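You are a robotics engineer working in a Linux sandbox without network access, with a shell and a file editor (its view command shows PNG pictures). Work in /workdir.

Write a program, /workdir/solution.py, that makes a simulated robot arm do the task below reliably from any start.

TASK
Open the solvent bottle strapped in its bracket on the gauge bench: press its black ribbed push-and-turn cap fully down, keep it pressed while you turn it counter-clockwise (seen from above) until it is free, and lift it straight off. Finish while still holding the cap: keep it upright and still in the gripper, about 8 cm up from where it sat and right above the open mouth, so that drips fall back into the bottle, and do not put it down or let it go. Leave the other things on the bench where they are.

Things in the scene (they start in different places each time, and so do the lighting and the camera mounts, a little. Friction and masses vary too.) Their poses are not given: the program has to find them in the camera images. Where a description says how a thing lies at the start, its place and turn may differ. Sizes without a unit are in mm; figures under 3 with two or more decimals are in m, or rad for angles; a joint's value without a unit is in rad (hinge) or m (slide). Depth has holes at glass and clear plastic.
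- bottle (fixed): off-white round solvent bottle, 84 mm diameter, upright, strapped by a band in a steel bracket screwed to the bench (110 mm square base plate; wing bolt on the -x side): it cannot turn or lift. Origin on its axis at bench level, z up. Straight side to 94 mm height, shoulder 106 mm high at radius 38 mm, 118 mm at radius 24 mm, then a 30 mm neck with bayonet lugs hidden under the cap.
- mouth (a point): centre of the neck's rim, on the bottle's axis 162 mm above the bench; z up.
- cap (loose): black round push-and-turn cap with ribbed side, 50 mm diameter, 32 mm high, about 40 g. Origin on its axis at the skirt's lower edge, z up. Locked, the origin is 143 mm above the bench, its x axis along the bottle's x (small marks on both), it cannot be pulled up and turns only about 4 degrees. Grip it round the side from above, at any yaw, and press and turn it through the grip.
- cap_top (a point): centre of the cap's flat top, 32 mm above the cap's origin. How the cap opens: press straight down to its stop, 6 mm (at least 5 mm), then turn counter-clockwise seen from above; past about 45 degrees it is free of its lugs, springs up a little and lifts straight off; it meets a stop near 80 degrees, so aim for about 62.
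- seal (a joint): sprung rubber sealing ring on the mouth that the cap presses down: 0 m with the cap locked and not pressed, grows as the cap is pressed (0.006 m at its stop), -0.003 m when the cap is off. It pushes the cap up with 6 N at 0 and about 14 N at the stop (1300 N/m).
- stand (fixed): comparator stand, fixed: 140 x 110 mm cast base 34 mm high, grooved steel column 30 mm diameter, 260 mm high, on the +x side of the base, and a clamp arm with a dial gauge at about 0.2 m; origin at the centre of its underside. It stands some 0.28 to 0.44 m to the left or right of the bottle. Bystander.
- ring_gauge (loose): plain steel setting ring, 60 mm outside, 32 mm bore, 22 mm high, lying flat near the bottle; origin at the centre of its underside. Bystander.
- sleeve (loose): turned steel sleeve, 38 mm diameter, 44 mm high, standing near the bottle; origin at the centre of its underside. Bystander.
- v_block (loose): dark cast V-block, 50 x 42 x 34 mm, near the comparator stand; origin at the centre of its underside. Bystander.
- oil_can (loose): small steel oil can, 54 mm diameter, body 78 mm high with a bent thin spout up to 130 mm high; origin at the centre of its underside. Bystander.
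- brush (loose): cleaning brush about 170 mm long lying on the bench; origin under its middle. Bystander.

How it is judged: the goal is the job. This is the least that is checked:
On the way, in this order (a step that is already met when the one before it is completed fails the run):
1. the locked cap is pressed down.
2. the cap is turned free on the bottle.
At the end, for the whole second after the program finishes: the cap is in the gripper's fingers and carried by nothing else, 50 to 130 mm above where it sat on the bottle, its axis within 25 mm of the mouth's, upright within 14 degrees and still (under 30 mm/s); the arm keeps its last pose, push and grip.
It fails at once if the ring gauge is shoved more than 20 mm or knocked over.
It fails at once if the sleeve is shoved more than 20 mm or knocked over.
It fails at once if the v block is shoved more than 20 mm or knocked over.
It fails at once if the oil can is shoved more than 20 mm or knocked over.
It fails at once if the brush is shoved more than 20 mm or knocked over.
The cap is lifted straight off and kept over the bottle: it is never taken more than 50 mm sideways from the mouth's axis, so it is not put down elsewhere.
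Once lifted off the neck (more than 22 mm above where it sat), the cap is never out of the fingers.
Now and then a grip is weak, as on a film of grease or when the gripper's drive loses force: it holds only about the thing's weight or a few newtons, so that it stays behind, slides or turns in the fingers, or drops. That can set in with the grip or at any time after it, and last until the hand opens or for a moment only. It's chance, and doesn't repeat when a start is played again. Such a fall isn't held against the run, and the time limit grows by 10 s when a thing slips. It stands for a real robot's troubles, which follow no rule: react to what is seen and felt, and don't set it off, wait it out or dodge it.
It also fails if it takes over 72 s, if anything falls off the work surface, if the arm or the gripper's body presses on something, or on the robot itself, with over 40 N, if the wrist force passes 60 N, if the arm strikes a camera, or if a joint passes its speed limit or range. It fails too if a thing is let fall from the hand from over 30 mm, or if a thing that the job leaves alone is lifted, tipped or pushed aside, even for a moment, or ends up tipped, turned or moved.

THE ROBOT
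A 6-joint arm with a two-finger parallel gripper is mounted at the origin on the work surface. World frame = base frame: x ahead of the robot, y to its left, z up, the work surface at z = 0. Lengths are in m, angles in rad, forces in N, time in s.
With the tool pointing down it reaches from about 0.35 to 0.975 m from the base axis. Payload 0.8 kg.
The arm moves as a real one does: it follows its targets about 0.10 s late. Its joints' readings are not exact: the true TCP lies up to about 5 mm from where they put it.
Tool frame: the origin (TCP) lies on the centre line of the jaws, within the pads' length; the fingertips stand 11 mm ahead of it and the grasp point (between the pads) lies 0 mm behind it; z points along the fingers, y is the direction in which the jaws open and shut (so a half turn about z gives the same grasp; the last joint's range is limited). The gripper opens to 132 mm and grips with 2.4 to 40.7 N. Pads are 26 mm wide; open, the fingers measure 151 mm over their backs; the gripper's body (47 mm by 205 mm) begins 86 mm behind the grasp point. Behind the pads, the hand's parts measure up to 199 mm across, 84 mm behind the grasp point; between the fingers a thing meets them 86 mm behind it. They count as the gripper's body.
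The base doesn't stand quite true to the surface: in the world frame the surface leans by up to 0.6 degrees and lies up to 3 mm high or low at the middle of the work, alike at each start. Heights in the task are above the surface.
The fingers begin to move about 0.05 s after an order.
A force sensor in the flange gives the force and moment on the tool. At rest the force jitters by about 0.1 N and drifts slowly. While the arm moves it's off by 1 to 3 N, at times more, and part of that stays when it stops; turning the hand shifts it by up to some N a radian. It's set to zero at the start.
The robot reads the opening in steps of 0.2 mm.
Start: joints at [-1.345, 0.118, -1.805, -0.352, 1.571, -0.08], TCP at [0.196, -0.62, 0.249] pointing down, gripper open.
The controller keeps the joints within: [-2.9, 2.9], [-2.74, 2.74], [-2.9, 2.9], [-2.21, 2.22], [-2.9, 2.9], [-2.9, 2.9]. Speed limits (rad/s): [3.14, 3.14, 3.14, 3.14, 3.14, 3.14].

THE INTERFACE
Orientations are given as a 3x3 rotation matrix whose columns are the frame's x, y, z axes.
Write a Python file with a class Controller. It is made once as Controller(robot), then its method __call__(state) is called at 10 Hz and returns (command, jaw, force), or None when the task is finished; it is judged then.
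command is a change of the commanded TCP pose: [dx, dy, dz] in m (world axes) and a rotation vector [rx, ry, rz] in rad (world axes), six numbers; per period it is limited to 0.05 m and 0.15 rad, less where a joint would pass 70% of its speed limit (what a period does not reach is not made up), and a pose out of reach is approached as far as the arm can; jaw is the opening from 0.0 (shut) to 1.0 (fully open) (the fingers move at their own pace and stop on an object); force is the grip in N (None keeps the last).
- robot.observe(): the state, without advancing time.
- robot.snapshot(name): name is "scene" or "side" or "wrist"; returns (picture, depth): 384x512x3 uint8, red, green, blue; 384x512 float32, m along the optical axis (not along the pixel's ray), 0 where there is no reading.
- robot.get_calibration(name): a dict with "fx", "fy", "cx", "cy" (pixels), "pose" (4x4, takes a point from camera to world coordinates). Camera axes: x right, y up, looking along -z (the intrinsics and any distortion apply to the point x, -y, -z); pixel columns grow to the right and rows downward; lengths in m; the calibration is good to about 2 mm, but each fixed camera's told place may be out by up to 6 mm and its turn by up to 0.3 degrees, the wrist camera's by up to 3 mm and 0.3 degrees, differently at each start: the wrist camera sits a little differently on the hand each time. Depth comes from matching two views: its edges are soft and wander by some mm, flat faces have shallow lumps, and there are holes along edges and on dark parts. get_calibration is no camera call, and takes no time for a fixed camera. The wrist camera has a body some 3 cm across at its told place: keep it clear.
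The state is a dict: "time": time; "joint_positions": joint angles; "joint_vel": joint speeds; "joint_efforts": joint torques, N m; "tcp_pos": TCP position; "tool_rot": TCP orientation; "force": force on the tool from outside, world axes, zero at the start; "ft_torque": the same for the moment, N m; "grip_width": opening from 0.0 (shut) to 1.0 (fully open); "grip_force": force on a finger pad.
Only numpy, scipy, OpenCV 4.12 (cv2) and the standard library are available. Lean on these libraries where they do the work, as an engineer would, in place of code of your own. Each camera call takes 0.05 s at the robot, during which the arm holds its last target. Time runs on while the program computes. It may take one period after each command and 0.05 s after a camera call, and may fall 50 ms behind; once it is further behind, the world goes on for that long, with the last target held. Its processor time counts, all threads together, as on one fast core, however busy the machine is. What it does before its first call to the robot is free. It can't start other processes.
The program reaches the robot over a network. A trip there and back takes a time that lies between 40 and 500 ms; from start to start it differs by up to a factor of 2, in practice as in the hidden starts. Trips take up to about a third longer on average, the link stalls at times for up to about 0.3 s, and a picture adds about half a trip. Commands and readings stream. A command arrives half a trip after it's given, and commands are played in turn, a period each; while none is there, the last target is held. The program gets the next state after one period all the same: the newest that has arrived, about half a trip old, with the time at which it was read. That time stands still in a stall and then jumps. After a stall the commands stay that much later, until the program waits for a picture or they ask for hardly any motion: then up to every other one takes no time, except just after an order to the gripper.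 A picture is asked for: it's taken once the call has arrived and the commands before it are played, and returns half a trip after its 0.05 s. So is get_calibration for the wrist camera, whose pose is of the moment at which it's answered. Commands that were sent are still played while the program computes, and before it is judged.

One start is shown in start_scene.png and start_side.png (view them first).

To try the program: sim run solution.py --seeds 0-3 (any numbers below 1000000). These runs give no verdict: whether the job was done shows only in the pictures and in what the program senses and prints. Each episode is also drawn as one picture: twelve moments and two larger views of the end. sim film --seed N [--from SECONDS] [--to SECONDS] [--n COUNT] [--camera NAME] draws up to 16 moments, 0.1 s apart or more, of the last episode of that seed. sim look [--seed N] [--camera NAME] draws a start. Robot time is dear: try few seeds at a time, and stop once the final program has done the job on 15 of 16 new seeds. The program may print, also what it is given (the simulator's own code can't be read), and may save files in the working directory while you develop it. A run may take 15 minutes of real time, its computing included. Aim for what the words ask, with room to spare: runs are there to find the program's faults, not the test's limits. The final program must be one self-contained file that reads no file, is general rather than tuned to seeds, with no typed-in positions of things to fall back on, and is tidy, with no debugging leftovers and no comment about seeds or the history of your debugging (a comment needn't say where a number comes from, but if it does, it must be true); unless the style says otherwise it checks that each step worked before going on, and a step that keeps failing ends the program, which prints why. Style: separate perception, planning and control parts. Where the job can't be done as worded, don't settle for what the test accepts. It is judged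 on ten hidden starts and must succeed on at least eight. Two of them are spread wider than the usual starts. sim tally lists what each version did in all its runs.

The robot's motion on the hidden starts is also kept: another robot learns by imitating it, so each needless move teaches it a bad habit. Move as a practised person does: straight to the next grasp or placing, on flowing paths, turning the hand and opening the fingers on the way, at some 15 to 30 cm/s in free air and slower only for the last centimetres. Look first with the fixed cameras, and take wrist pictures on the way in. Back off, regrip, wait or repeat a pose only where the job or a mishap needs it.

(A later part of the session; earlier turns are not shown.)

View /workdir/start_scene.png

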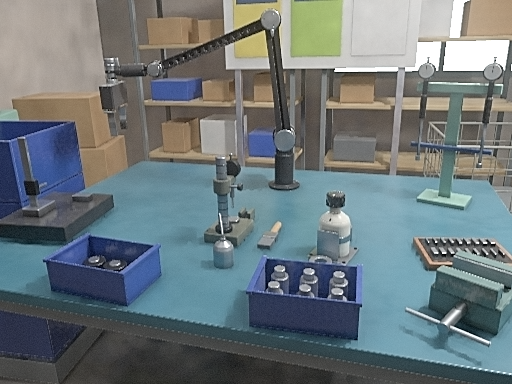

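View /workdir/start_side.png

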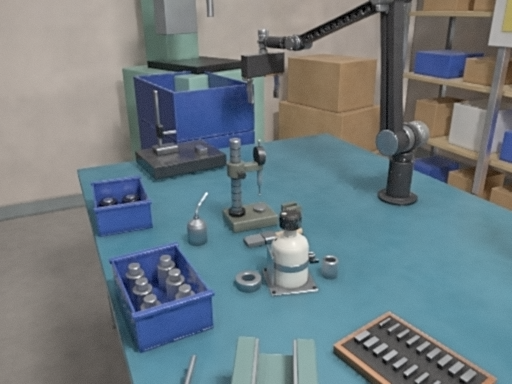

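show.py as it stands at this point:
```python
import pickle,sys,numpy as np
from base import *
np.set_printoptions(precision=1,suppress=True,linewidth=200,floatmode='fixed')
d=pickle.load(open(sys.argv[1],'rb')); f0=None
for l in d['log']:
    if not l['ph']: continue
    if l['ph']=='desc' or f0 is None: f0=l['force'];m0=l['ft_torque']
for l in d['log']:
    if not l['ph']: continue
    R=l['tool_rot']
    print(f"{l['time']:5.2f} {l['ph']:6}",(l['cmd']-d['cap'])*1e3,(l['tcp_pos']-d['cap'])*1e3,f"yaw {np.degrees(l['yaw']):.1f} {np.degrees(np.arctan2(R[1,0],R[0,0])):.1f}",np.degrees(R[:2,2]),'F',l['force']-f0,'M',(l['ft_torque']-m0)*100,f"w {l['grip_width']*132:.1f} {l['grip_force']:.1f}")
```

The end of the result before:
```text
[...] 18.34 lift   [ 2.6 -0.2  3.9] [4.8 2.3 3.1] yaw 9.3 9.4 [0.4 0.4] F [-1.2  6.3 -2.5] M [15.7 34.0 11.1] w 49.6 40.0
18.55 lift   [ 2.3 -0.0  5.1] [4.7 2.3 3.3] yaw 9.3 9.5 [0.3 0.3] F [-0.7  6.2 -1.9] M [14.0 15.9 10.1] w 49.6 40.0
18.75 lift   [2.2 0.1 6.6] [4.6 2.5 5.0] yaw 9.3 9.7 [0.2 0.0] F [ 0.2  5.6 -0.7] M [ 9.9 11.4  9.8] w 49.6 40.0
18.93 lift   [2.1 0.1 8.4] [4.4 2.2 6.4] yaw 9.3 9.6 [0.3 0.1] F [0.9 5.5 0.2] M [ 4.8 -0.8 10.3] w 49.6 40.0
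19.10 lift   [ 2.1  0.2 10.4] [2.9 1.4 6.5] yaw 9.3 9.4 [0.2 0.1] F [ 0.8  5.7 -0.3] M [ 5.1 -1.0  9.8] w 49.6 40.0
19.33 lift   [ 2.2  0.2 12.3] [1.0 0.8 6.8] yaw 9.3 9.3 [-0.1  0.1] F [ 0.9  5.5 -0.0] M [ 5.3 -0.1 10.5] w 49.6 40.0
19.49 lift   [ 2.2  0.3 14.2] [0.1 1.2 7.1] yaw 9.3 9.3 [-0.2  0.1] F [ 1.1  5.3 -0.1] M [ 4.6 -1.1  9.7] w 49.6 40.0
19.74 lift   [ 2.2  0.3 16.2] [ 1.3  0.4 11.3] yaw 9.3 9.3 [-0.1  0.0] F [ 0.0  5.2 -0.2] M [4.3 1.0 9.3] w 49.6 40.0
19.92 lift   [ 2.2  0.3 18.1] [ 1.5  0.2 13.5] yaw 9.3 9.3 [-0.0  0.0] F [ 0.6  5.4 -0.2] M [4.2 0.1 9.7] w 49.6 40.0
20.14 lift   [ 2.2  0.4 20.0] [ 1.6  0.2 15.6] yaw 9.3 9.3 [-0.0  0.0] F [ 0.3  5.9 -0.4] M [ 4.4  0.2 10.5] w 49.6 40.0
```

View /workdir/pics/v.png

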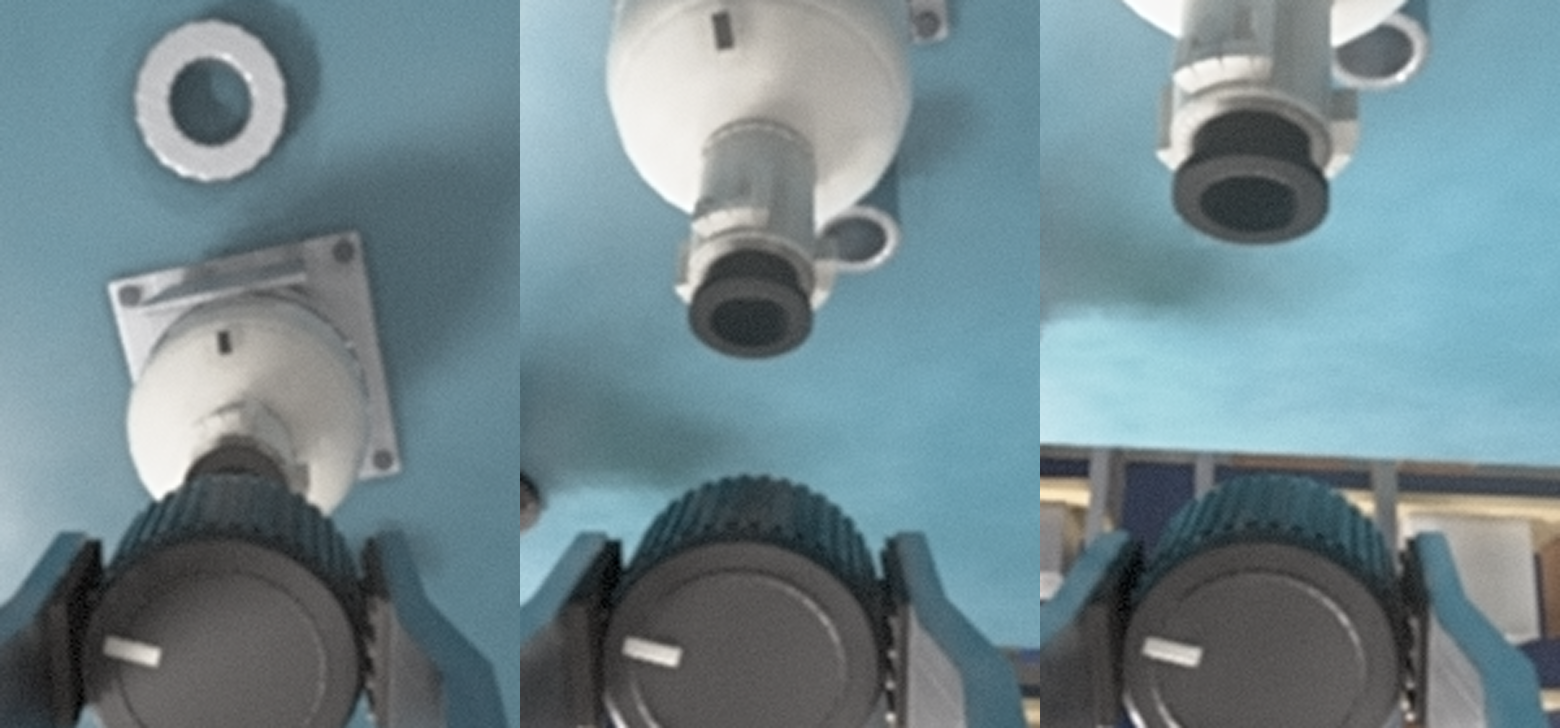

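```bash
cd /workdir; cat > solution.py <<'E'
"""Open a push-and-turn solvent bottle and hold its cap above the mouth.

Perception finds the bottle with the fixed cameras and the cap with the wrist camera, planning
lays smooth paths, and control plays them and checks each step by force, travel and grip.
"""
from dataclasses import dataclass

import cv2
import numpy as np
from scipy import ndimage
from scipy.optimize import least_squares
from scipy.spatial.transform import Rotation

UP = np.array([0.0, 0.0, 1.0])

# Robot
PERIOD = 0.1
HOME_TARGET = np.array([0.196, -0.62, 0.249])   # the arm's first target; it rests a little below it
FULL_OPENING = 0.132
PAD_FRONT = 0.0123          # tool x of the pads' edge that faces the wrist camera

# Bottle: (height, radius) from the bench to the cap's top
BOTTLE_PROFILE = np.array([[0.0, 0.042], [0.094, 0.042], [0.106, 0.038], [0.118, 0.024],
                           [0.128, 0.015], [0.142, 0.015], [0.143, 0.025], [0.175, 0.025]])
CAP_TOP = 0.175
CAP_DIAMETER = 0.050

# Job
VIEW_HEIGHT = 0.050         # TCP above the cap's top for the wrist picture
GRASP_DEPTH = 0.018         # TCP below the cap's top
OPENING = 0.090
GRIP = 40.0
PRESS_FORCE = 15.5          # more than the seal gives short of the stop
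PRESS_TRAVEL = 0.0053
TURN = np.radians(63)
FREE_TURNS = np.radians([54, 78])
FLANGE_LIFT = 0.017         # lift at which an off-centre cap hooks under the seal's flange
CLEAR_LIFT = 0.022
FINAL_LIFT = 0.080
MAX_TRIES = 5


class Failure(Exception):
    """The job cannot go on."""


class Mishap(Exception):
    """A step went wrong in a way that a fresh grip can mend."""


# ---------------------------------------------------------------- perception

@dataclass
class Cap:
    top: np.ndarray         # centre of the flat top
    normal: np.ndarray
    mark: float             # bearing of the white mark about the vertical


def tool_pose(state):
    pose = np.eye(4)
    pose[:3, :3], pose[:3, 3] = state["tool_rot"], state["tcp_pos"]
    return pose


def tool_yaw(state):
    return np.arctan2(state["tool_rot"][1, 0], state["tool_rot"][0, 0])


def wrap(angle):
    return (angle + np.pi) % (2 * np.pi) - np.pi


def back_project(depth, cal, pose):
    v, u = np.mgrid[:depth.shape[0], :depth.shape[1]]
    rays = np.stack([(u - cal["cx"]) / cal["fx"], (cal["cy"] - v) / cal["fy"], -np.ones(depth.shape)], -1)
    return (rays * depth[..., None]) @ pose[:3, :3].T + pose[:3, 3]


def project(points, cal, pose):
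    local = (points - pose[:3, 3]) @ pose[:3, :3]
    return (cal["cx"] - cal["fx"] * local[..., 0] / local[..., 2],
            cal["cy"] + cal["fy"] * local[..., 1] / local[..., 2])


def fit_plane(points, height, tolerances):
    """Coefficients of z = a x + b y + c, grown from a level plane at the given height."""
    design = np.c_[points[:, :2], np.ones(len(points))]
    plane = np.array([0.0, 0.0, height])
    for tolerance in tolerances:
        near = np.abs(design @ plane - points[:, 2]) < tolerance
        plane = np.linalg.lstsq(design[near], points[near, 2], rcond=None)[0]
    return plane


def height_over(points, plane):
    return points[..., 2] - points[..., :2] @ plane[:2] - plane[2]


def bench_cloud(picture, depth, cal):
    """Rows of (x, y, height above the bench, grey level) for what stands within reach."""
    points = back_project(depth, cal, cal["pose"])
    reach = np.hypot(points[..., 0], points[..., 1])
    keep = (depth > 0) & (reach > 0.2) & (reach < 1.1) & (points[..., 0] > 0)
    keep &= (points[..., 2] > -0.06) & (points[..., 2] < 0.40)
    points, grey = points[keep], cv2.cvtColor(picture, cv2.COLOR_RGB2GRAY)[keep]
    low = points[points[:, 2] < 0.06][::7]
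    heights = height_over(points, fit_plane(low, np.median(low[:, 2]), (0.02, 0.01, 0.006, 0.006)))
    return np.c_[points[:, :2], heights, grey][heights > 0.03]


def profile_error(axis, points):
    return np.hypot(*(points[:, :2] - axis).T) - np.interp(points[:, 2], *BOTTLE_PROFILE.T)


def fit_bottle(cloud, guess):
    """Score and axis of the best bottle near a guess: right shape, dark cap, light shoulder."""
    near = cloud[np.hypot(*(cloud[:, :2] - guess).T) < 0.075]
    body = near[near[:, 2] < CAP_TOP - 0.005]
    if len(body) < 100:
        return 0.0, guess
    axis = least_squares(profile_error, guess, args=(body,), loss="cauchy", f_scale=0.005, max_nfev=15).x
    fitting = body[np.abs(profile_error(axis, body)) < 0.01]
    shoulder = fitting[(fitting[:, 2] > 0.09) & (fitting[:, 2] < 0.125), 3]
    cap = fitting[fitting[:, 2] > 0.145, 3]
    if min(len(shoulder), len(cap)) < 10:
        return 0.0, axis
    too_tall = np.sum(near[:, 2] > CAP_TOP + 0.02)
    contrast = 1 - np.median(cap) / max(np.median(shoulder), 1)
    return len(fitting) / (len(body) + 3 * too_tall) * min(contrast / 0.4, 1), axis


def find_bottle(cloud):
    """The bottle's axis (x, y), or None."""
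    cell = 0.01
    level = cloud[np.abs(cloud[:, 2] - CAP_TOP + 0.01) < 0.02]
    counts, xs, ys = np.histogram2d(*level[:, :2].T, [np.arange(0, 1.1, cell), np.arange(-1.1, 1.1, cell)])
    counts = ndimage.gaussian_filter(counts, 1.5)
    peaks = np.argwhere((counts == ndimage.maximum_filter(counts, 7)) & (counts > 0.5))
    fits = [fit_bottle(cloud, np.array([xs[i], ys[j]]) + cell / 2) for i, j in peaks]
    score, axis = max(fits, key=lambda fit: fit[0], default=(0.0, None))
    return axis if score > 0.5 else None


def find_obstacles(cloud, hand, axis):
    """Centres of the cells filled by tall things other than the hand and the bottle."""
    cell = 0.015
    points = cloud[cloud[:, 2] > 0.10, :3]
    own = (np.hypot(*(points[:, :2] - hand[:2]).T) < 0.16) & (points[:, 2] > hand[2] - 0.05)
    points = points[~own & (np.hypot(*(points[:, :2] - axis).T) > 0.07)]
    cells, counts = np.unique(np.round(points / cell).astype(int), axis=0, return_counts=True)
    return cells[counts >= 4] * cell


class WristCamera:
    """Measures the cap; the mount is trued against the finger pads, which are always in view."""

    def __init__(self, robot):
        self.robot = robot
        self.cal = robot.get_calibration("wrist")
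        self.mount = np.linalg.inv(tool_pose(robot.observe())) @ self.cal["pose"]
        self.trued = False

    def find_cap(self, axis):
        """The cap near the given axis (or None), and the state in which it was seen."""
        picture, depth = self.robot.snapshot("wrist")
        state = self.robot.observe()
        if not self.trued:
            self._true_mount(depth)
        tool = tool_pose(state)
        local = back_project(depth, self.cal, self.mount)
        points = local @ tool[:3, :3].T + tool[:3, 3]
        between = np.abs(local[..., 1]) < state["grip_width"] * FULL_OPENING / 2 - 0.001
        usable = (depth > 0) & ((local[..., 2] > 0.025) | (between & (local[..., 2] > -0.05)))
        usable &= (np.linalg.norm(points[..., :2] - axis, axis=2) < 0.05) & (points[..., 2] > CAP_TOP - 0.025)
        return self._fit_cap(picture, points, usable, tool @ self.mount), state

    def _true_mount(self, depth):
        points = back_project(depth, self.cal, self.mount)[depth > 0]
        pads = points[(np.abs(points[:, 2] + 0.008) < 0.006) & (np.abs(points[:, 0]) < 0.02)]
        left, right = pads[pads[:, 1] > 0.02, 1], pads[pads[:, 1] < -0.02, 1]
        if min(len(left), len(right)) > 50:
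            error = [np.percentile(pads[:, 0], 97) - PAD_FRONT, (np.median(left) + np.median(right)) / 2]
            self.mount[:2, 3] -= np.clip(error, -0.006, 0.006)
            self.trued = True

    def _fit_cap(self, picture, points, usable, camera):
        if usable.sum() < 500:
            return None
        plane = fit_plane(points[usable], np.median(points[usable, 2]), (0.006, 0.004, 0.003, 0.002, 0.002))
        flat = (usable & (np.abs(height_over(points, plane)) < 0.002)).astype(np.uint8)
        flat = cv2.morphologyEx(flat, cv2.MORPH_CLOSE, np.ones((3, 3), np.uint8))
        outlines = cv2.findContours(flat, cv2.RETR_EXTERNAL, cv2.CHAIN_APPROX_NONE)[0]
        if not outlines:
            return None
        u, v = max(outlines, key=cv2.contourArea)[:, 0].T
        rim = points[v, u][usable[v, u]]
        if len(rim) < 50:
            return None

        def on_plane(xy):
            return np.concatenate([xy, (xy @ plane[:2] + plane[2])[..., None]], -1)

        def rim_error(circle):
            return np.linalg.norm(rim - on_plane(circle[:2]), axis=1) - circle[2]

        fit = least_squares(rim_error, [*rim[:, :2].mean(0), CAP_DIAMETER / 2], loss="cauchy", f_scale=0.001)
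        if not 0.020 < fit.x[2] < 0.027 or np.median(np.abs(fit.fun)) > 0.0015:
            return None

        # The mark is the narrow bright spoke in a ring sampled from the top.
        bearings = np.radians(np.arange(360))
        spokes = np.linspace(0.011, 0.018, 8)[:, None, None] * np.c_[np.cos(bearings), np.sin(bearings)]
        u, v = project(on_plane(fit.x[:2] + spokes), self.cal, camera)
        ring = ndimage.map_coordinates(picture.mean(2), [v, u], order=1).mean(0)
        ring = ndimage.gaussian_filter1d(ndimage.white_tophat(ring, 41, mode="wrap"), 4, mode="wrap")
        normal = np.r_[-plane[:2], 1.0]
        return Cap(on_plane(fit.x[:2]), normal / np.linalg.norm(normal), bearings[ring.argmax()])


# ------------------------------------------------------------------ planning

def bezier(a, b, c, d):
    t = np.linspace(0, 1, 60)[:, None]
    return (1 - t) ** 3 * a + 3 * t * (1 - t) ** 2 * b + 3 * t ** 2 * (1 - t) * c + t ** 3 * d


def is_clear(path, obstacles):
    """Whether the fingers, and the wider body above them, pass all obstacles with a margin."""
    apart = np.linalg.norm(path[:, None, :2] - obstacles[None, :, :2], axis=2)
    above = obstacles[None, :, 2] - path[:, None, 2]
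    return not np.any(((apart < 0.10) & (above > -0.05)) | ((apart < 0.14) & (above > 0.045)))


def plan_approach(start, goal, obstacles):
    """The lowest clear arc from start to goal."""
    span = (goal - start) * [1, 1, 0]
    for rise in np.arange(0.04, 0.40, 0.02):
        path = bezier(start, start + 0.3 * span + 0.7 * rise * UP, goal - 0.12 * span + rise * UP, goal)
        if is_clear(path, obstacles):
            return path
    raise Failure("no clear path to the bottle")


def plan_descent(start, goal):
    """A path that lines up early and arrives vertically."""
    drop = (start[2] - goal[2]) * UP
    return bezier(start, goal + 0.8 * drop, goal + 0.5 * drop, goal)


def progress(duration, ramp):
    """The share of a move done after each period, with smooth ramps in speed at both ends."""
    steps = max(round(duration / PERIOD), 2)
    t = (np.arange(steps) + 0.5) * PERIOD
    pace = np.sin(np.pi / 2 * np.clip(np.minimum(t, steps * PERIOD - t) / ramp, 0, 1)) ** 2
    return np.cumsum(pace) / pace.sum()


def time_path(path, yaw_from, yaw_to, speed, ramp):
    """A (position, yaw) for each period along a path."""
    arc = np.r_[0, np.cumsum(np.linalg.norm(np.diff(path, axis=0), axis=1))]
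    cruise = max(arc[-1] / speed, abs(yaw_to - yaw_from) / 1.2, ramp)
    return [(np.array([np.interp(share * arc[-1], arc, column) for column in path.T]),
             yaw_from + share * (yaw_to - yaw_from)) for share in progress(cruise + ramp, ramp)]


def outward(position):
    return position * [1, 1, 0] / np.hypot(*position[:2])


# ------------------------------------------------------------------- control

class Arm:
    """Keeps the commanded pose of the downward hand and turns new targets into commands."""

    def __init__(self, state):
        self.state = state
        self.target = HOME_TARGET.copy()
        self.yaw = tool_yaw(state)
        self.opening = OPENING
        self.tare = 0.0

    @property
    def position(self):
        return self.state["tcp_pos"]

    @property
    def width(self):
        return self.state["grip_width"] * FULL_OPENING

    @property
    def push(self):
        """Downward force of the hand on what it holds."""
        return self.state["force"][2] - self.tare

    def step(self, target=None, yaw=None):
        target = self.target if target is None else target
        yaw = self.yaw if yaw is None else yaw
        command = np.r_[target - self.target, 0.0, 0.0, yaw - self.yaw]
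        self.target, self.yaw = np.array(target), yaw
        return command, self.opening / FULL_OPENING, GRIP

    def follow(self, path, yaw=None, speed=0.15, ramp=0.4):
        for pose in time_path(path, self.yaw, self.yaw if yaw is None else yaw, speed, ramp):
            yield self.step(*pose)

    def move(self, target, yaw=None, speed=0.15, ramp=0.4):
        yield from self.follow(np.array([self.target, target]), yaw, speed, ramp)

    def hold_until(self, done, timeout):
        for _ in range(round(timeout / PERIOD)):
            if done():
                break
            yield self.step()
        return done()


def watched(commands, check):
    """Play commands, calling check before each."""
    check()
    for command in commands:
        yield command
        check()


class Controller:
    def __init__(self, robot):
        self.robot = robot
        self.arm = None
        self.camera = None
        self.locked = None      # the cap as first seen
        self.script = self._run()

    def __call__(self, state):
        if self.arm is None:
            self.arm = Arm(state)
        self.arm.state = state
        try:
            return next(self.script, None)
        except Failure as failure:
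            print(f"Stopped: {failure}")
            return None

    def _run(self):
        axis = yield from self._approach()
        cap = self.locked = self._look(axis)
        for _ in range(MAX_TRIES):
            try:
                yield from self._open(cap)
                print("Done: the cap is held above the mouth")
                return
            except Mishap as mishap:
                print(f"Gripping afresh: {mishap}")
            yield from self._release()
            cap = self._look(self.locked.top[:2])
        raise Failure(f"the cap is not off after {MAX_TRIES} grips")

    def _approach(self):
        """Find the bottle and bring the wrist camera over it."""
        arm, robot = self.arm, self.robot
        for _ in range(3):
            cloud = np.vstack([bench_cloud(*robot.snapshot(name), robot.get_calibration(name))
                               for name in ("scene", "side")])
            axis = find_bottle(cloud)
            if axis is not None:
                break
        else:
            raise Failure("the fixed cameras show no bottle")
        self.camera = WristCamera(robot)
        path = plan_approach(arm.target, np.r_[axis, CAP_TOP + VIEW_HEIGHT],
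                             find_obstacles(cloud, arm.position, axis))
        yield from arm.follow(path, np.arctan2(axis[1], axis[0]) - TURN / 2, speed=0.28, ramp=0.7)
        return axis

    def _look(self, axis):
        for _ in range(3):
            cap, self.arm.state = self.camera.find_cap(axis)
            if cap is not None:
                return cap
        raise Failure("the wrist camera shows no cap on the bottle")

    def _open(self, cap):
        turned = wrap(cap.mark - self.locked.mark)
        yield from self._grasp(cap)
        seat = self.arm.position + (self.locked.top[2] - cap.top[2]) * UP
        if FREE_TURNS[0] < turned < FREE_TURNS[1] or cap.top[2] > self.locked.top[2] + 0.007:
            seat[:2] = self.arm.position[:2]
        else:
            yield from self._press(seat[2])
            yield from self._turn(TURN - turned)
            # Pressing bends the arm outwards against the neck.
            seat[:2] = (self.arm.position - 0.0015 * outward(seat))[:2]
        yield from self._lift(seat)
        yield from self._confirm(seat)

    def _grasp(self, cap):
        arm = self.arm
        yield from arm.follow(plan_descent(arm.target, cap.top - GRASP_DEPTH * UP), speed=0.14, ramp=0.5)
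        arm.opening = 0.0
        while_open = []

        def closed():
            if arm.width > CAP_DIAMETER + 0.008:
                while_open.append(arm.state["force"][2])
            return arm.width < CAP_DIAMETER + 0.004 and arm.state["grip_force"] > 1

        yield from arm.hold_until(closed, 2.5)
        yield from arm.hold_until(self._grip_is_firm, 0.4)
        arm.tare = np.median(while_open[-3:] or [arm.tare])
        self._check_grip()

    def _holds_cap(self):
        return abs(self.arm.width - CAP_DIAMETER) < 0.004

    def _grip_is_firm(self):
        return self._holds_cap() and self.arm.state["grip_force"] > 0.5 * GRIP

    def _check_hold(self):
        if not self._holds_cap():
            raise Mishap("the cap is not between the pads")

    def _check_grip(self):
        self._check_hold()
        if not self._grip_is_firm():
            raise Mishap("the grip is weak")

    def _press(self, seat_height):
        """Push the cap to its stop. The arm yields, so the target goes well past the cap's stroke."""
        arm = self.arm

        def check():
            self._check_grip()
            if seat_height - arm.position[2] > 0.011:
                raise Mishap("the fingers slid down the cap")

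        yield from watched(arm.move(np.r_[arm.position[:2], seat_height - 0.012], speed=0.03, ramp=0.2), check)
        while arm.push < PRESS_FORCE or seat_height - arm.position[2] < PRESS_TRAVEL:
            if arm.push > 24:
                break
            if seat_height - arm.target[2] > 0.028:
                raise Mishap("the cap does not go down to its stop")
            yield arm.step(arm.target - 0.0004 * UP)
            check()

    def _turn(self, angle):
        """Turn the pressed cap; a slip shows as the hand sinking and the push fading."""
        arm = self.arm
        pressed_height, goal = arm.position[2], arm.yaw + angle

        def check():
            self._check_grip()
            if arm.push < PRESS_FORCE - 4 or pressed_height - arm.position[2] > 0.0025:
                raise Mishap("the cap slipped while turning")

        def arrived():
            check()
            return abs(wrap(goal - tool_yaw(arm.state))) < np.radians(4)

        yield from watched(arm.move(arm.target, goal, ramp=0.4), check)
        if not (yield from arm.hold_until(arrived, 2.0)):
            raise Mishap("the cap does not turn all the way")

    def _lift(self, seat):
        """Draw the cap off along the neck's axis; seat is the TCP's place for a cap at rest."""
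        arm = self.arm
        for _ in range(80):
            self._check_grip()
            lift = arm.position[2] - seat[2]
            if lift > CLEAR_LIFT:
                break
            if arm.push < -7:
                if lift < FLANGE_LIFT - 0.006:
                    raise Mishap("the cap is still under its lugs")
                yield from self._unhook(seat)
                break
            # The target stays close to the hand, so a cap that catches is only pulled gently.
            height = min(arm.target[2] - seat[2] + 0.003, lift + 0.014, FLANGE_LIFT + 0.009)
            # As the joints reverse, their friction draws the hand inwards.
            lean = np.interp(height, [-0.010, -0.002, 0.008, 0.018], [0.0, 0.003, 0.003, 0.0])
            yield arm.step(seat + height * UP + lean * outward(seat))
        else:
            raise Mishap("the cap does not rise")
        yield from watched(arm.move(seat + FINAL_LIFT * UP, speed=0.12), self._check_hold)

    def _unhook(self, seat):
        """Keep a light pull and steer the cap back on to the axis until it passes the flange."""
        arm = self.arm
        print("The cap caught under the seal; centring it")
        offset = np.zeros(3)
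        height = arm.position[2] - seat[2] + 0.004
        for _ in range(60):
            self._check_grip()
            if arm.position[2] - seat[2] > CLEAR_LIFT - 0.001:
                return
            offset[:2] = np.clip(offset[:2] + 0.12 * (seat - arm.position)[:2], -0.008, 0.008)
            height += np.clip(0.0001 * (5 + arm.push), -0.0005, 0.0005)
            yield arm.step(seat + offset + height * UP)
        raise Mishap("the cap stays hooked under the seal")

    def _confirm(self, seat):
        """See that the cap is upright and at rest in the fingers."""
        arm = self.arm
        depth = GRASP_DEPTH
        for _ in range(4):
            cap, arm.state = self.camera.find_cap(seat[:2])
            self._check_hold()
            if cap is None:
                continue
            last_depth, depth = depth, cap.top[2] - arm.position[2]
            if abs(depth - last_depth) < 0.003 and cap.normal[2] > np.cos(np.radians(10)):
                return
        yield from arm.follow(plan_descent(arm.target, seat + (GRASP_DEPTH - depth + 0.004) * UP), speed=0.12)
        raise Mishap("the cap is shifting in the fingers")

    def _release(self):
        """Open the hand and take the load off the arm, with the cap in the camera's view."""
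        arm = self.arm
        arm.opening = OPENING
        height = max(arm.target[2], self.locked.top[2] - GRASP_DEPTH)
        yield from arm.move(np.r_[self.locked.top[:2], height], ramp=0.3)
        if not (yield from arm.hold_until(lambda: arm.width > OPENING - 0.01, 2.0)):
            raise Failure("the fingers do not open")
E
cat > devtail.py <<'E'

import pickle,time as _t,inspect
_C=Controller
class Controller(_C):
    def __init__(s,r):
        super().__init__(r); s.log=[]; s.shots=[]; s.name=None
    def __call__(s,st):
        out=super().__call__(st)
        g=s.script; ph=''
        while g is not None and getattr(g,'gi_frame',None):
            if g.gi_code.co_name.startswith('_'): ph=g.gi_code.co_name[1:]
            g=g.gi_yieldfrom
        if s.locked is not None:
            s.name=s.name or f'{int(s.locked.top[0]*1000)}_{int(s.locked.top[1]*1000)}'
            s.log.append(dict(st,cmd=s.arm.target.copy(),ph=ph or 'end',yaw=s.arm.yaw))
            with open(f'/workdir/data/L{s.name}.pkl','wb' if len(s.log)==1 else 'ab') as f: pickle.dump(dict(s.log[-1],cap=s.locked.top),f)
        return out
_f=WristCamera.find_cap
def _fc(s,axis):
    c,st=_f(s,axis)
    print(f"{st['time']:.1f} cap",None if c is None else (np.round(c.top*1e3,1),np.round((c.top-st['tcp_pos'])@st['tool_rot']*1e3,1),round(np.degrees(np.arccos(c.normal[2])),1),round(np.degrees(c.mark))))
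    return c,st
WristCamera.find_cap=_fc
E
cat > show.py <<'E'
import pickle,sys,numpy as np
np.set_printoptions(precision=1,suppress=True,linewidth=200,floatmode='fixed')
L=[];f=open(sys.argv[1],'rb')
try:
    while 1: L.append(pickle.load(f))
except EOFError: pass
cap=L[0]['cap']; a=np.arctan2(cap[1],cap[0]); B=np.array([[np.cos(a),np.sin(a),0],[-np.sin(a),np.cos(a),0],[0,0,1]]); o=cap-[0,0,.018]
f0=L[8]['force'];m0=L[8]['ft_torque']
print(sys.argv[1])
for l in L:
    if len(sys.argv)>2 and l['ph'] not in sys.argv[2:]: continue
    R=l['tool_rot'];m=l['ft_torque']-m0
    print(f"{l['time']:5.2f} {l['ph']:6}",B@(l['cmd']-o)*1e3,B@(l['tcp_pos']-o)*1e3,f"yaw {np.degrees(l['yaw']):.0f} {np.degrees(np.arctan2(R[1,0],R[0,0])):.0f}",np.degrees((B@R[:,2])[:2]),'F',B@[-m[1]/.195,m[0]/.195,(l['force']-f0)[2]],f"Mz {m[2]:.2f} w {l['grip_width']*132:.1f} {l['grip_force']:.0f}")
E
cat solution.py devtail.py > dev.py; sim run dev.py --seeds 0-2; for f in data/L*; do python3 show.py $f lift unhook; done
```

```text
seed 0: ran (14.97 s, 0.05 s of it while the program computed)
  peaks (forces smoothed over 0.04 s; joint_speed as a share of its limit): {'wrist_N': 26.94, 'joint_speed': 0.39}
  printed:
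    5.7 cap (array([564. , 253. , 181.3]), array([ 7.9, -1.3, 44.3]), np.float64(0.5), 337)
    13.5 cap (array([561.1, 253.8, 260.8]), array([ -2.4,  -0.1, -16.7]), np.float64(0.6), 40)
    Done: the cap is held above the mouth
seed 1: ran (13.85 s, 0.05 s of it while the program computed)
  peaks (forces smoothed over 0.04 s; joint_speed as a share of its limit): {'wrist_N': 22.35, 'joint_speed': 0.4}
  printed:
    4.3 cap (array([ 420. , -184.8,  176.5]), array([ 2.6,  7.3, 49.7]), np.float64(0.7), 27)
    12.4 cap (array([ 421.2, -180.7,  258.2]), array([ -0.8,  -0.3, -18.7]), np.float64(0.4), 92)
    Done: the cap is held above the mouth
seed 2: ran (15.41 s, 0.05 s of it while the program computed)
  peaks (forces smoothed over 0.04 s; joint_speed as a share of its limit): {'wrist_N': 27.52, 'joint_speed': 0.39}
  printed:
    5.6 cap (array([534.6, 180.3, 178.7]), array([ 5.1, 12.1, 46.7]), np.float64(0.6), 341)
    13.9 cap (array([530.4, 185.7, 258.3]), array([ -3.1,  -0.3, -16.7]), np.float64(0.6), 45)
    Done: the cap is held above the mouth
seed 0 drawn, picture: /workdir/pics/film_18_0.png
seed 1 drawn, picture: /workdir/pics/film_18_1.png
seed 2 drawn, picture: /workdir/pics/film_18_2.png
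3 run
data/L419_-184.pkl
 8.57 lift   [ 0.9  4.3 -9.7] [ 2.4  4.4 -5.4] yaw 9 6 [0.7 0.4] F [-14.0   2.9  16.8] Mz -0.06 w 49.8 40
 8.68 lift   [ 1.8  4.4 -6.7] [ 2.4  4.4 -5.3] yaw 9 8 [0.7 0.5] F [-13.9   2.9  16.8] Mz -0.04 w 49.8 40
 8.77 lift   [ 2.9  4.4 -3.7] [ 2.4  4.4 -5.3] yaw 9 8 [0.7 0.5] F [-13.9   2.9  17.0] Mz -0.03 w 49.8 40
 8.89 lift   [ 3.9  4.4 -0.7] [ 2.4  4.4 -5.3] yaw 9 8 [0.7 0.5] F [-13.9   2.9  17.1] Mz -0.05 w 49.8 40
 8.97 lift   [3.9 4.4 2.3] [ 2.4  4.4 -5.3] yaw 9 8 [0.7 0.5] F [-13.8   2.9  17.0] Mz -0.05 w 49.8 40
 9.08 lift   [3.9 4.4 5.3] [ 2.4  4.4 -5.3] yaw 9 8 [0.7 0.4] F [-13.5   2.7  16.7] Mz -0.05 w 49.8 40
 9.18 lift   [3.9 4.4 8.3] [ 2.3  4.5 -5.3] yaw 9 9 [0.6 0.3] F [-10.5   1.9  16.3] Mz -0.01 w 49.8 40
 9.28 lift   [3.9 4.4 8.7] [ 2.3  4.4 -5.3] yaw 9 9 [0.3 0.3] F [-8.3  1.6 13.7] Mz 0.00 w 49.8 40
 9.36 lift   [3.7 4.4 9.4] [ 2.2  4.5 -4.6] yaw 9 9 [0.1 0.3] F [-5.8  1.4 10.9] Mz 0.01 w 49.8 40
 9.46 lift   [ 3.3  4.4 10.9] [ 2.2  4.5 -3.1] yaw 9 9 [-0.1  0.3] F [-4.6  1.3  8.4] Mz 0.02 w 49.8 40
 9.54 lift   [ 2.7  4.4 12.6] [ 2.2  4.5 -1.4] yaw 9 9 [-0.1  0.3] F [-2.8  1.1  7.1] Mz 0.03 w 49.8 40
 9.69 lift   [ 1.8  4.4 15.6] [2.0 4.5 2.0] yaw 9 9 [-0.2  0.3] F [1.2 0.7 3.7] Mz 0.07 w 49.8 40
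 9.79 lift   [ 1.3  4.4 17.5] [1.2 4.1 3.5] yaw 9 9 [-0.4  0.2] F [1.1 0.6 2.4] Mz 0.08 w 49.8 40
 9.88 lift   [ 1.1  4.3 17.9] [0.4 3.8 3.9] yaw 9 9 [-0.6  0.1] F [0.4 0.4 0.3] Mz 0.09 w 49.8 40
 9.98 lift   [ 1.1  4.3 18.2] [-0.7  3.8  4.2] yaw 9 9 [-0.7 -0.0] F [ 1.1  0.2 -1.8] Mz 0.08 w 49.8 40
10.00 lift   [ 1.0  4.3 18.5] [-0.7  3.8  4.5] yaw 9 9 [-0.7 -0.0] F [ 1.3  0.1 -2.0] Mz 0.10 w 49.8 40
10.18 lift   [ 0.9  4.3 21.5] [ 0.2  3.8 10.6] yaw 9 9 [-0.4 -0.1] F [ 0.1  0.2 -0.1] Mz 0.10 w 49.8 40
10.26 lift   [ 0.9  4.3 24.5] [ 0.4  3.9 14.1] yaw 9 9 [-0.2 -0.1] F [0.0 0.1 0.1] Mz 0.09 w 49.8 40
10.38 lift   [ 0.9  4.3 26.9] [ 0.7  4.2 17.6] yaw 9 9 [-0.0 -0.1] F [ 0.1  0.2 -0.3] Mz 0.09 w 49.8 40
10.46 lift   [ 0.9  4.3 26.9] [ 0.5  4.3 18.0] yaw 9 9 [-0.1 -0.0] F [ 0.1  0.2 -0.3] Mz 0.10 w 49.8 40
10.56 lift   [ 0.9  4.3 26.9] [ 0.3  4.4 18.2] yaw 9 9 [-0.1 -0.0] F [ 0.1  0.2 -0.7] Mz 0.10 w 49.8 40
10.67 lift   [ 0.9  4.3 26.9] [ 0.1  4.4 18.9] yaw 9 9 [-0.1 -0.0] F [ 0.1  0.1 -0.7] Mz 0.10 w 49.8 40
10.79 lift   [ 0.9  4.3 26.9] [ 0.3  4.4 22.5] yaw 9 9 [-0.0 -0.0] F [ 0.1  0.2 -0.4] Mz 0.09 w 49.8 40
10.84 lift   [ 0.9  4.3 27.3] [ 0.6  4.4 24.3] yaw 9 9 [ 0.0 -0.0] F [ 0.1  0.2 -0.2] Mz 0.10 w 49.8 40
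10.97 lift   [ 0.9  4.3 30.6] [ 0.8  4.4 27.5] yaw 9 9 [ 0.1 -0.0] F [ 0.1  0.1 -0.1] Mz 0.10 w 49.8 40
11.07 lift   [ 0.9  4.3 38.1] [ 0.6  4.4 27.5] yaw 9 9 [ 0.0 -0.0] F [ 0.1  0.2 -0.5] Mz 0.10 w 49.8 40
11.17 lift   [ 0.9  4.3 48.5] [ 0.5  4.4 27.4] yaw 9 9 [-0.0 -0.0] F [ 0.0  0.2 -0.8] Mz 0.09 w 49.8 40
11.27 lift   [ 0.9  4.3 59.3] [ 0.6  4.5 27.5] yaw 9 9 [ 0.0 -0.0] F [ 0.1  0.2 -0.9] Mz 0.09 w 49.8 40
11.37 lift   [ 0.9  4.3 69.7] [ 0.5  4.5 27.4] yaw 9 9 [-0.0 -0.0] F [ 0.1  0.2 -0.5] Mz 0.09 w 49.8 40
11.47 lift   [ 0.9  4.3 77.1] [-0.2  4.5 27.6] yaw 9 9 [-0.1 -0.0] F [ 0.1  0.1 -1.2] Mz 0.08 w 49.8 40
11.58 lift   [ 0.9  4.3 80.5] [-0.4  4.5 31.5] yaw 9 9 [-0.2  0.0] F [-0.0  0.1 -1.1] Mz 0.09 w 49.8 40
11.68 lift   [ 0.9  4.3 80.9] [ 0.2  4.5 39.4] yaw 9 9 [-0.1  0.0] F [ 0.0  0.2 -1.7] Mz 0.10 w 49.8 40
data/L534_180.pkl
10.31 lift   [  1.2   7.5 -11.2] [ 2.7  7.5 -5.3] yaw 51 49 [ 0.6 -0.5] F [-17.9   1.4  20.8] Mz -0.21 w 49.6 40
10.43 lift   [ 1.5  7.5 -8.2] [ 2.6  7.6 -5.3] yaw 51 51 [ 0.6 -0.5] F [-17.8   1.4  21.4] Mz -0.24 w 49.6 40
10.54 lift   [ 2.6  7.5 -5.2] [ 2.6  7.6 -5.3] yaw 51 52 [ 0.6 -0.5] F [-17.9   1.4  21.0] Mz -0.22 w 49.6 40
10.64 lift   [ 3.7  7.5 -2.2] [ 2.6  7.6 -5.3] yaw 51 52 [ 0.6 -0.5] F [-17.9   1.4  21.2] Mz -0.23 w 49.6 40
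10.73 lift   [4.2 7.5 0.8] [ 2.6  7.6 -5.3] yaw 51 52 [ 0.6 -0.5] F [-17.9   1.4  21.1] Mz -0.22 w 49.6 40
10.78 lift   [4.2 7.5 3.8] [ 2.6  7.6 -5.3] yaw 51 52 [ 0.6 -0.6] F [-17.6   1.3  20.8] Mz -0.24 w 49.6 40
10.88 lift   [4.2 7.5 6.8] [ 2.6  7.6 -5.2] yaw 51 52 [ 0.5 -1.1] F [-13.2  -0.1  18.3] Mz -0.21 w 49.6 40
11.02 lift   [4.2 7.5 8.9] [ 2.5  7.6 -5.1] yaw 51 52 [ 0.3 -0.6] F [-5.5  0.5 12.0] Mz -0.05 w 49.6 40
11.14 lift   [3.9 7.5 9.9] [ 2.5  7.6 -4.1] yaw 51 52 [ 0.0 -0.6] F [-4.5  0.3  9.8] Mz -0.05 w 49.6 40
11.21 lift   [ 3.6  7.5 10.8] [ 2.4  7.6 -3.2] yaw 51 52 [-0.1 -0.6] F [-3.8  0.3  9.6] Mz -0.05 w 49.6 40
11.28 lift   [ 3.3  7.5 12.0] [ 2.4  7.6 -2.0] yaw 51 52 [-0.2 -0.6] F [-2.8  0.2  8.6] Mz -0.03 w 49.6 40
11.44 lift   [ 2.4  7.5 15.0] [2.3 7.6 1.3] yaw 51 52 [-0.3 -0.5] F [ 1.0 -0.0  4.0] Mz -0.03 w 49.6 40
11.54 lift   [ 1.8  7.5 16.8] [1.8 7.7 2.8] yaw 51 52 [-0.4 -0.3] F [ 1.5 -0.1  2.2] Mz 0.01 w 49.6 40
11.63 lift   [ 1.7  7.5 17.4] [0.7 8.0 3.4] yaw 51 51 [-0.6  0.1] F [ 1.3 -0.1  0.6] Mz 0.02 w 49.6 40
11.67 lift   [ 1.5  7.5 17.8] [0.5 8.0 3.8] yaw 51 51 [-0.6  0.2] F [1.3 0.1 0.3] Mz 0.02 w 49.6 40
11.84 lift   [ 1.2  7.5 20.0] [-0.4  7.4  6.0] yaw 51 52 [-0.7  0.1] F [ 1.1 -0.1 -1.4] Mz 0.04 w 49.6 40
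11.94 lift   [ 1.2  7.5 23.0] [-0.4  7.4  9.8] yaw 51 52 [-0.6  0.1] F [ 0.3 -0.0 -0.6] Mz 0.02 w 49.6 40
12.04 lift   [ 1.2  7.5 26.0] [ 0.1  7.7 14.0] yaw 51 52 [-0.3  0.1] F [ 0.1  0.0 -1.2] Mz 0.03 w 49.6 40
12.13 lift   [ 1.2  7.5 27.0] [ 0.6  7.7 16.4] yaw 51 52 [-0.1  0.0] F [ 0.1 -0.0 -2.0] Mz 0.02 w 49.6 40
12.23 lift   [ 1.2  7.5 27.0] [ 0.6  7.9 17.2] yaw 51 51 [-0.1  0.0] F [ 0.1 -0.0 -1.2] Mz 0.02 w 49.6 40
12.28 lift   [ 1.2  7.5 27.0] [ 0.4  7.9 17.5] yaw 51 51 [-0.2  0.0] F [ 0.0 -0.0 -1.4] Mz 0.02 w 49.6 40
12.37 lift   [ 1.2  7.5 27.0] [ 0.3  7.9 19.3] yaw 51 51 [-0.1  0.0] F [ 0.0 -0.0 -1.4] Mz 0.02 w 49.6 40
12.53 lift   [ 1.2  7.5 27.4] [ 0.9  7.9 24.7] yaw 51 51 [-0.0  0.0] F [ 0.1 -0.0 -1.5] Mz 0.02 w 49.6 40
12.63 lift   [ 1.2  7.5 30.7] [ 1.3  7.9 27.4] yaw 51 51 [0.1 0.0] F [ 0.1 -0.0 -0.8] Mz 0.01 w 49.6 40
12.73 lift   [ 1.2  7.5 38.2] [ 1.0  7.9 27.6] yaw 51 51 [0.0 0.0] F [ 0.1  0.0 -1.0] Mz 0.02 w 49.6 40
12.82 lift   [ 1.2  7.5 48.6] [ 0.8  7.9 27.4] yaw 51 51 [-0.0  0.0] F [ 0.0 -0.0 -1.0] Mz 0.01 w 49.6 40
12.92 lift   [ 1.2  7.5 59.4] [ 1.0  7.8 27.6] yaw 51 51 [ 0.0 -0.0] F [ 0.1 -0.0 -0.9] Mz 0.02 w 49.6 40
13.00 lift   [ 1.2  7.5 69.8] [ 0.8  7.8 27.4] yaw 51 51 [-0.0 -0.0] F [ 0.1 -0.1 -1.1] Mz 0.02 w 49.6 40
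13.14 lift   [ 1.2  7.5 77.2] [ 0.2  7.9 28.8] yaw 51 51 [-0.2  0.0] F [ 0.1 -0.0 -0.9] Mz 0.01 w 49.6 40
13.23 lift   [ 1.2  7.5 80.6] [ 0.3  8.0 34.1] yaw 51 51 [-0.1  0.0] F [ 0.1 -0.0 -1.6] Mz 0.01 w 49.6 40
13.32 lift   [ 1.2  7.5 81.0] [ 0.7  7.9 42.0] yaw 51 51 [-0.1  0.0] F [ 0.0 -0.1 -1.5] Mz 0.02 w 49.6 40
data/L563_253.pkl
10.07 lift   [  0.4   2.7 -10.6] [ 1.9  2.7 -5.5] yaw 56 52 [0.6 0.5] F [-17.9   1.0  18.0] Mz -0.13 w 49.6 40
10.17 lift   [ 1.0  2.7 -7.6] [ 1.8  2.9 -5.5] yaw 56 54 [0.6 0.5] F [-18.4   1.1  18.9] Mz -0.13 w 49.6 40
10.26 lift   [ 2.1  2.7 -4.6] [ 1.8  2.9 -5.5] yaw 56 55 [0.6 0.5] F [-18.7   1.0  19.0] Mz -0.11 w 49.6 40
10.30 lift   [ 3.3  2.7 -1.6] [ 1.8  2.9 -5.5] yaw 56 55 [0.6 0.5] F [-18.6   1.0  19.1] Mz -0.08 w 49.6 40
10.42 lift   [3.4 2.7 1.4] [ 1.8  2.9 -5.5] yaw 56 55 [0.6 0.5] F [-18.7   1.1  19.3] Mz -0.10 w 49.6 40
10.57 lift   [3.4 2.7 4.4] [ 1.8  2.9 -5.5] yaw 56 55 [0.5 0.2] F [-15.4   0.1  17.4] Mz -0.11 w 49.6 40
10.65 lift   [3.4 2.7 7.4] [ 1.7  2.9 -5.4] yaw 56 55 [0.4 0.2] F [-10.4  -0.3  14.3] Mz -0.05 w 49.6 40
10.75 lift   [3.4 2.7 8.7] [ 1.7  2.9 -5.3] yaw 56 55 [0.2 0.3] F [-7.0 -0.5 10.5] Mz 0.00 w 49.6 40
10.85 lift   [3.2 2.7 9.7] [ 1.7  2.9 -4.3] yaw 56 55 [-0.0  0.3] F [-7.0 -0.5  9.4] Mz 0.01 w 49.6 40
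10.97 lift   [ 2.5  2.7 11.9] [ 1.7  2.9 -2.1] yaw 56 55 [-0.2  0.3] F [-5.0 -0.7  6.8] Mz 0.03 w 49.6 40
11.07 lift   [ 2.0  2.7 13.6] [ 1.6  2.9 -0.4] yaw 56 55 [-0.2  0.3] F [-3.3 -0.8  4.6] Mz 0.05 w 49.6 40
11.17 lift   [ 1.5  2.7 15.3] [1.5 2.9 1.3] yaw 56 55 [-0.3  0.3] F [-1.7 -0.9  2.7] Mz 0.07 w 49.6 40
11.24 lift   [ 1.2  2.7 16.2] [1.5 2.8 2.2] yaw 56 55 [-0.3  0.4] F [-0.3 -0.9  1.5] Mz 0.08 w 49.6 40
11.37 lift   [ 0.7  2.7 17.9] [0.5 2.2 3.9] yaw 56 56 [-0.5  0.2] F [ 0.1 -1.0  0.1] Mz 0.11 w 49.6 40
11.47 lift   [ 0.4  2.7 19.0] [-0.9  2.2  5.0] yaw 56 56 [-0.7  0.2] F [ 1.2 -0.9 -3.4] Mz 0.07 w 49.6 40
11.57 lift   [ 0.4  2.7 22.0] [-1.0  2.6  8.7] yaw 56 56 [-0.6  0.1] F [-0.1 -1.1 -2.0] Mz 0.07 w 49.6 40
11.63 lift   [ 0.4  2.7 25.0] [-0.8  2.1 11.2] yaw 56 56 [-0.5 -0.1] F [-0.7 -1.3 -0.5] Mz 0.08 w 49.6 40
11.77 lift   [ 0.4  2.7 26.8] [-0.4  2.4 14.7] yaw 56 56 [-0.3 -0.1] F [-0.8 -1.4 -1.6] Mz 0.08 w 49.6 40
11.85 lift   [ 0.4  2.7 26.8] [-0.4  2.5 16.7] yaw 56 56 [-0.2 -0.1] F [-0.7 -1.5 -1.6] Mz 0.07 w 49.6 40
11.93 lift   [ 0.4  2.7 26.8] [-0.2  2.6 18.4] yaw 56 56 [-0.1 -0.1] F [-0.6 -1.4 -1.4] Mz 0.07 w 49.6 40
12.06 lift   [ 0.4  2.7 26.8] [-0.4  2.9 21.6] yaw 56 56 [-0.1 -0.0] F [-0.8 -1.4 -2.5] Mz 0.08 w 49.6 40
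12.12 lift   [ 0.4  2.7 27.3] [ 0.0  2.9 24.1] yaw 56 56 [-0.0 -0.0] F [-0.7 -1.4 -1.7] Mz 0.08 w 49.6 40
12.25 lift   [ 0.4  2.7 30.6] [ 0.4  2.9 27.3] yaw 56 56 [ 0.1 -0.0] F [-0.8 -1.3 -1.5] Mz 0.09 w 49.6 40
12.35 lift   [ 0.4  2.7 38.1] [ 0.3  3.0 27.5] yaw 56 56 [ 0.0 -0.0] F [-0.8 -1.2 -1.6] Mz 0.07 w 49.6 40
12.47 lift   [ 0.4  2.7 48.4] [ 0.2  3.0 27.4] yaw 56 56 [-0.0 -0.0] F [-0.8 -1.3 -1.4] Mz 0.08 w 49.6 40
12.56 lift   [ 0.4  2.7 59.2] [ 0.2  3.0 27.5] yaw 56 56 [ 0.0 -0.0] F [-0.8 -1.3 -1.5] Mz 0.07 w 49.6 40
12.63 lift   [ 0.4  2.7 69.6] [-0.1  3.1 27.2] yaw 56 56 [-0.1 -0.0] F [-0.7 -1.3 -1.2] Mz 0.08 w 49.6 40
12.77 lift   [ 0.4  2.7 77.1] [-0.6  3.1 30.4] yaw 56 56 [-0.2  0.0] F [-0.7 -1.2 -1.9] Mz 0.07 w 49.6 40
12.87 lift   [ 0.4  2.7 80.4] [-0.2  3.0 38.4] yaw 56 56 [-0.1 -0.0] F [-0.8 -1.4 -1.9] Mz 0.08 w 49.6 40
12.95 lift   [ 0.4  2.7 80.8] [ 0.3  3.1 47.5] yaw 56 56 [0.0 0.0] F [-0.8 -1.4 -1.1] Mz 0.07 w 49.6 40
```

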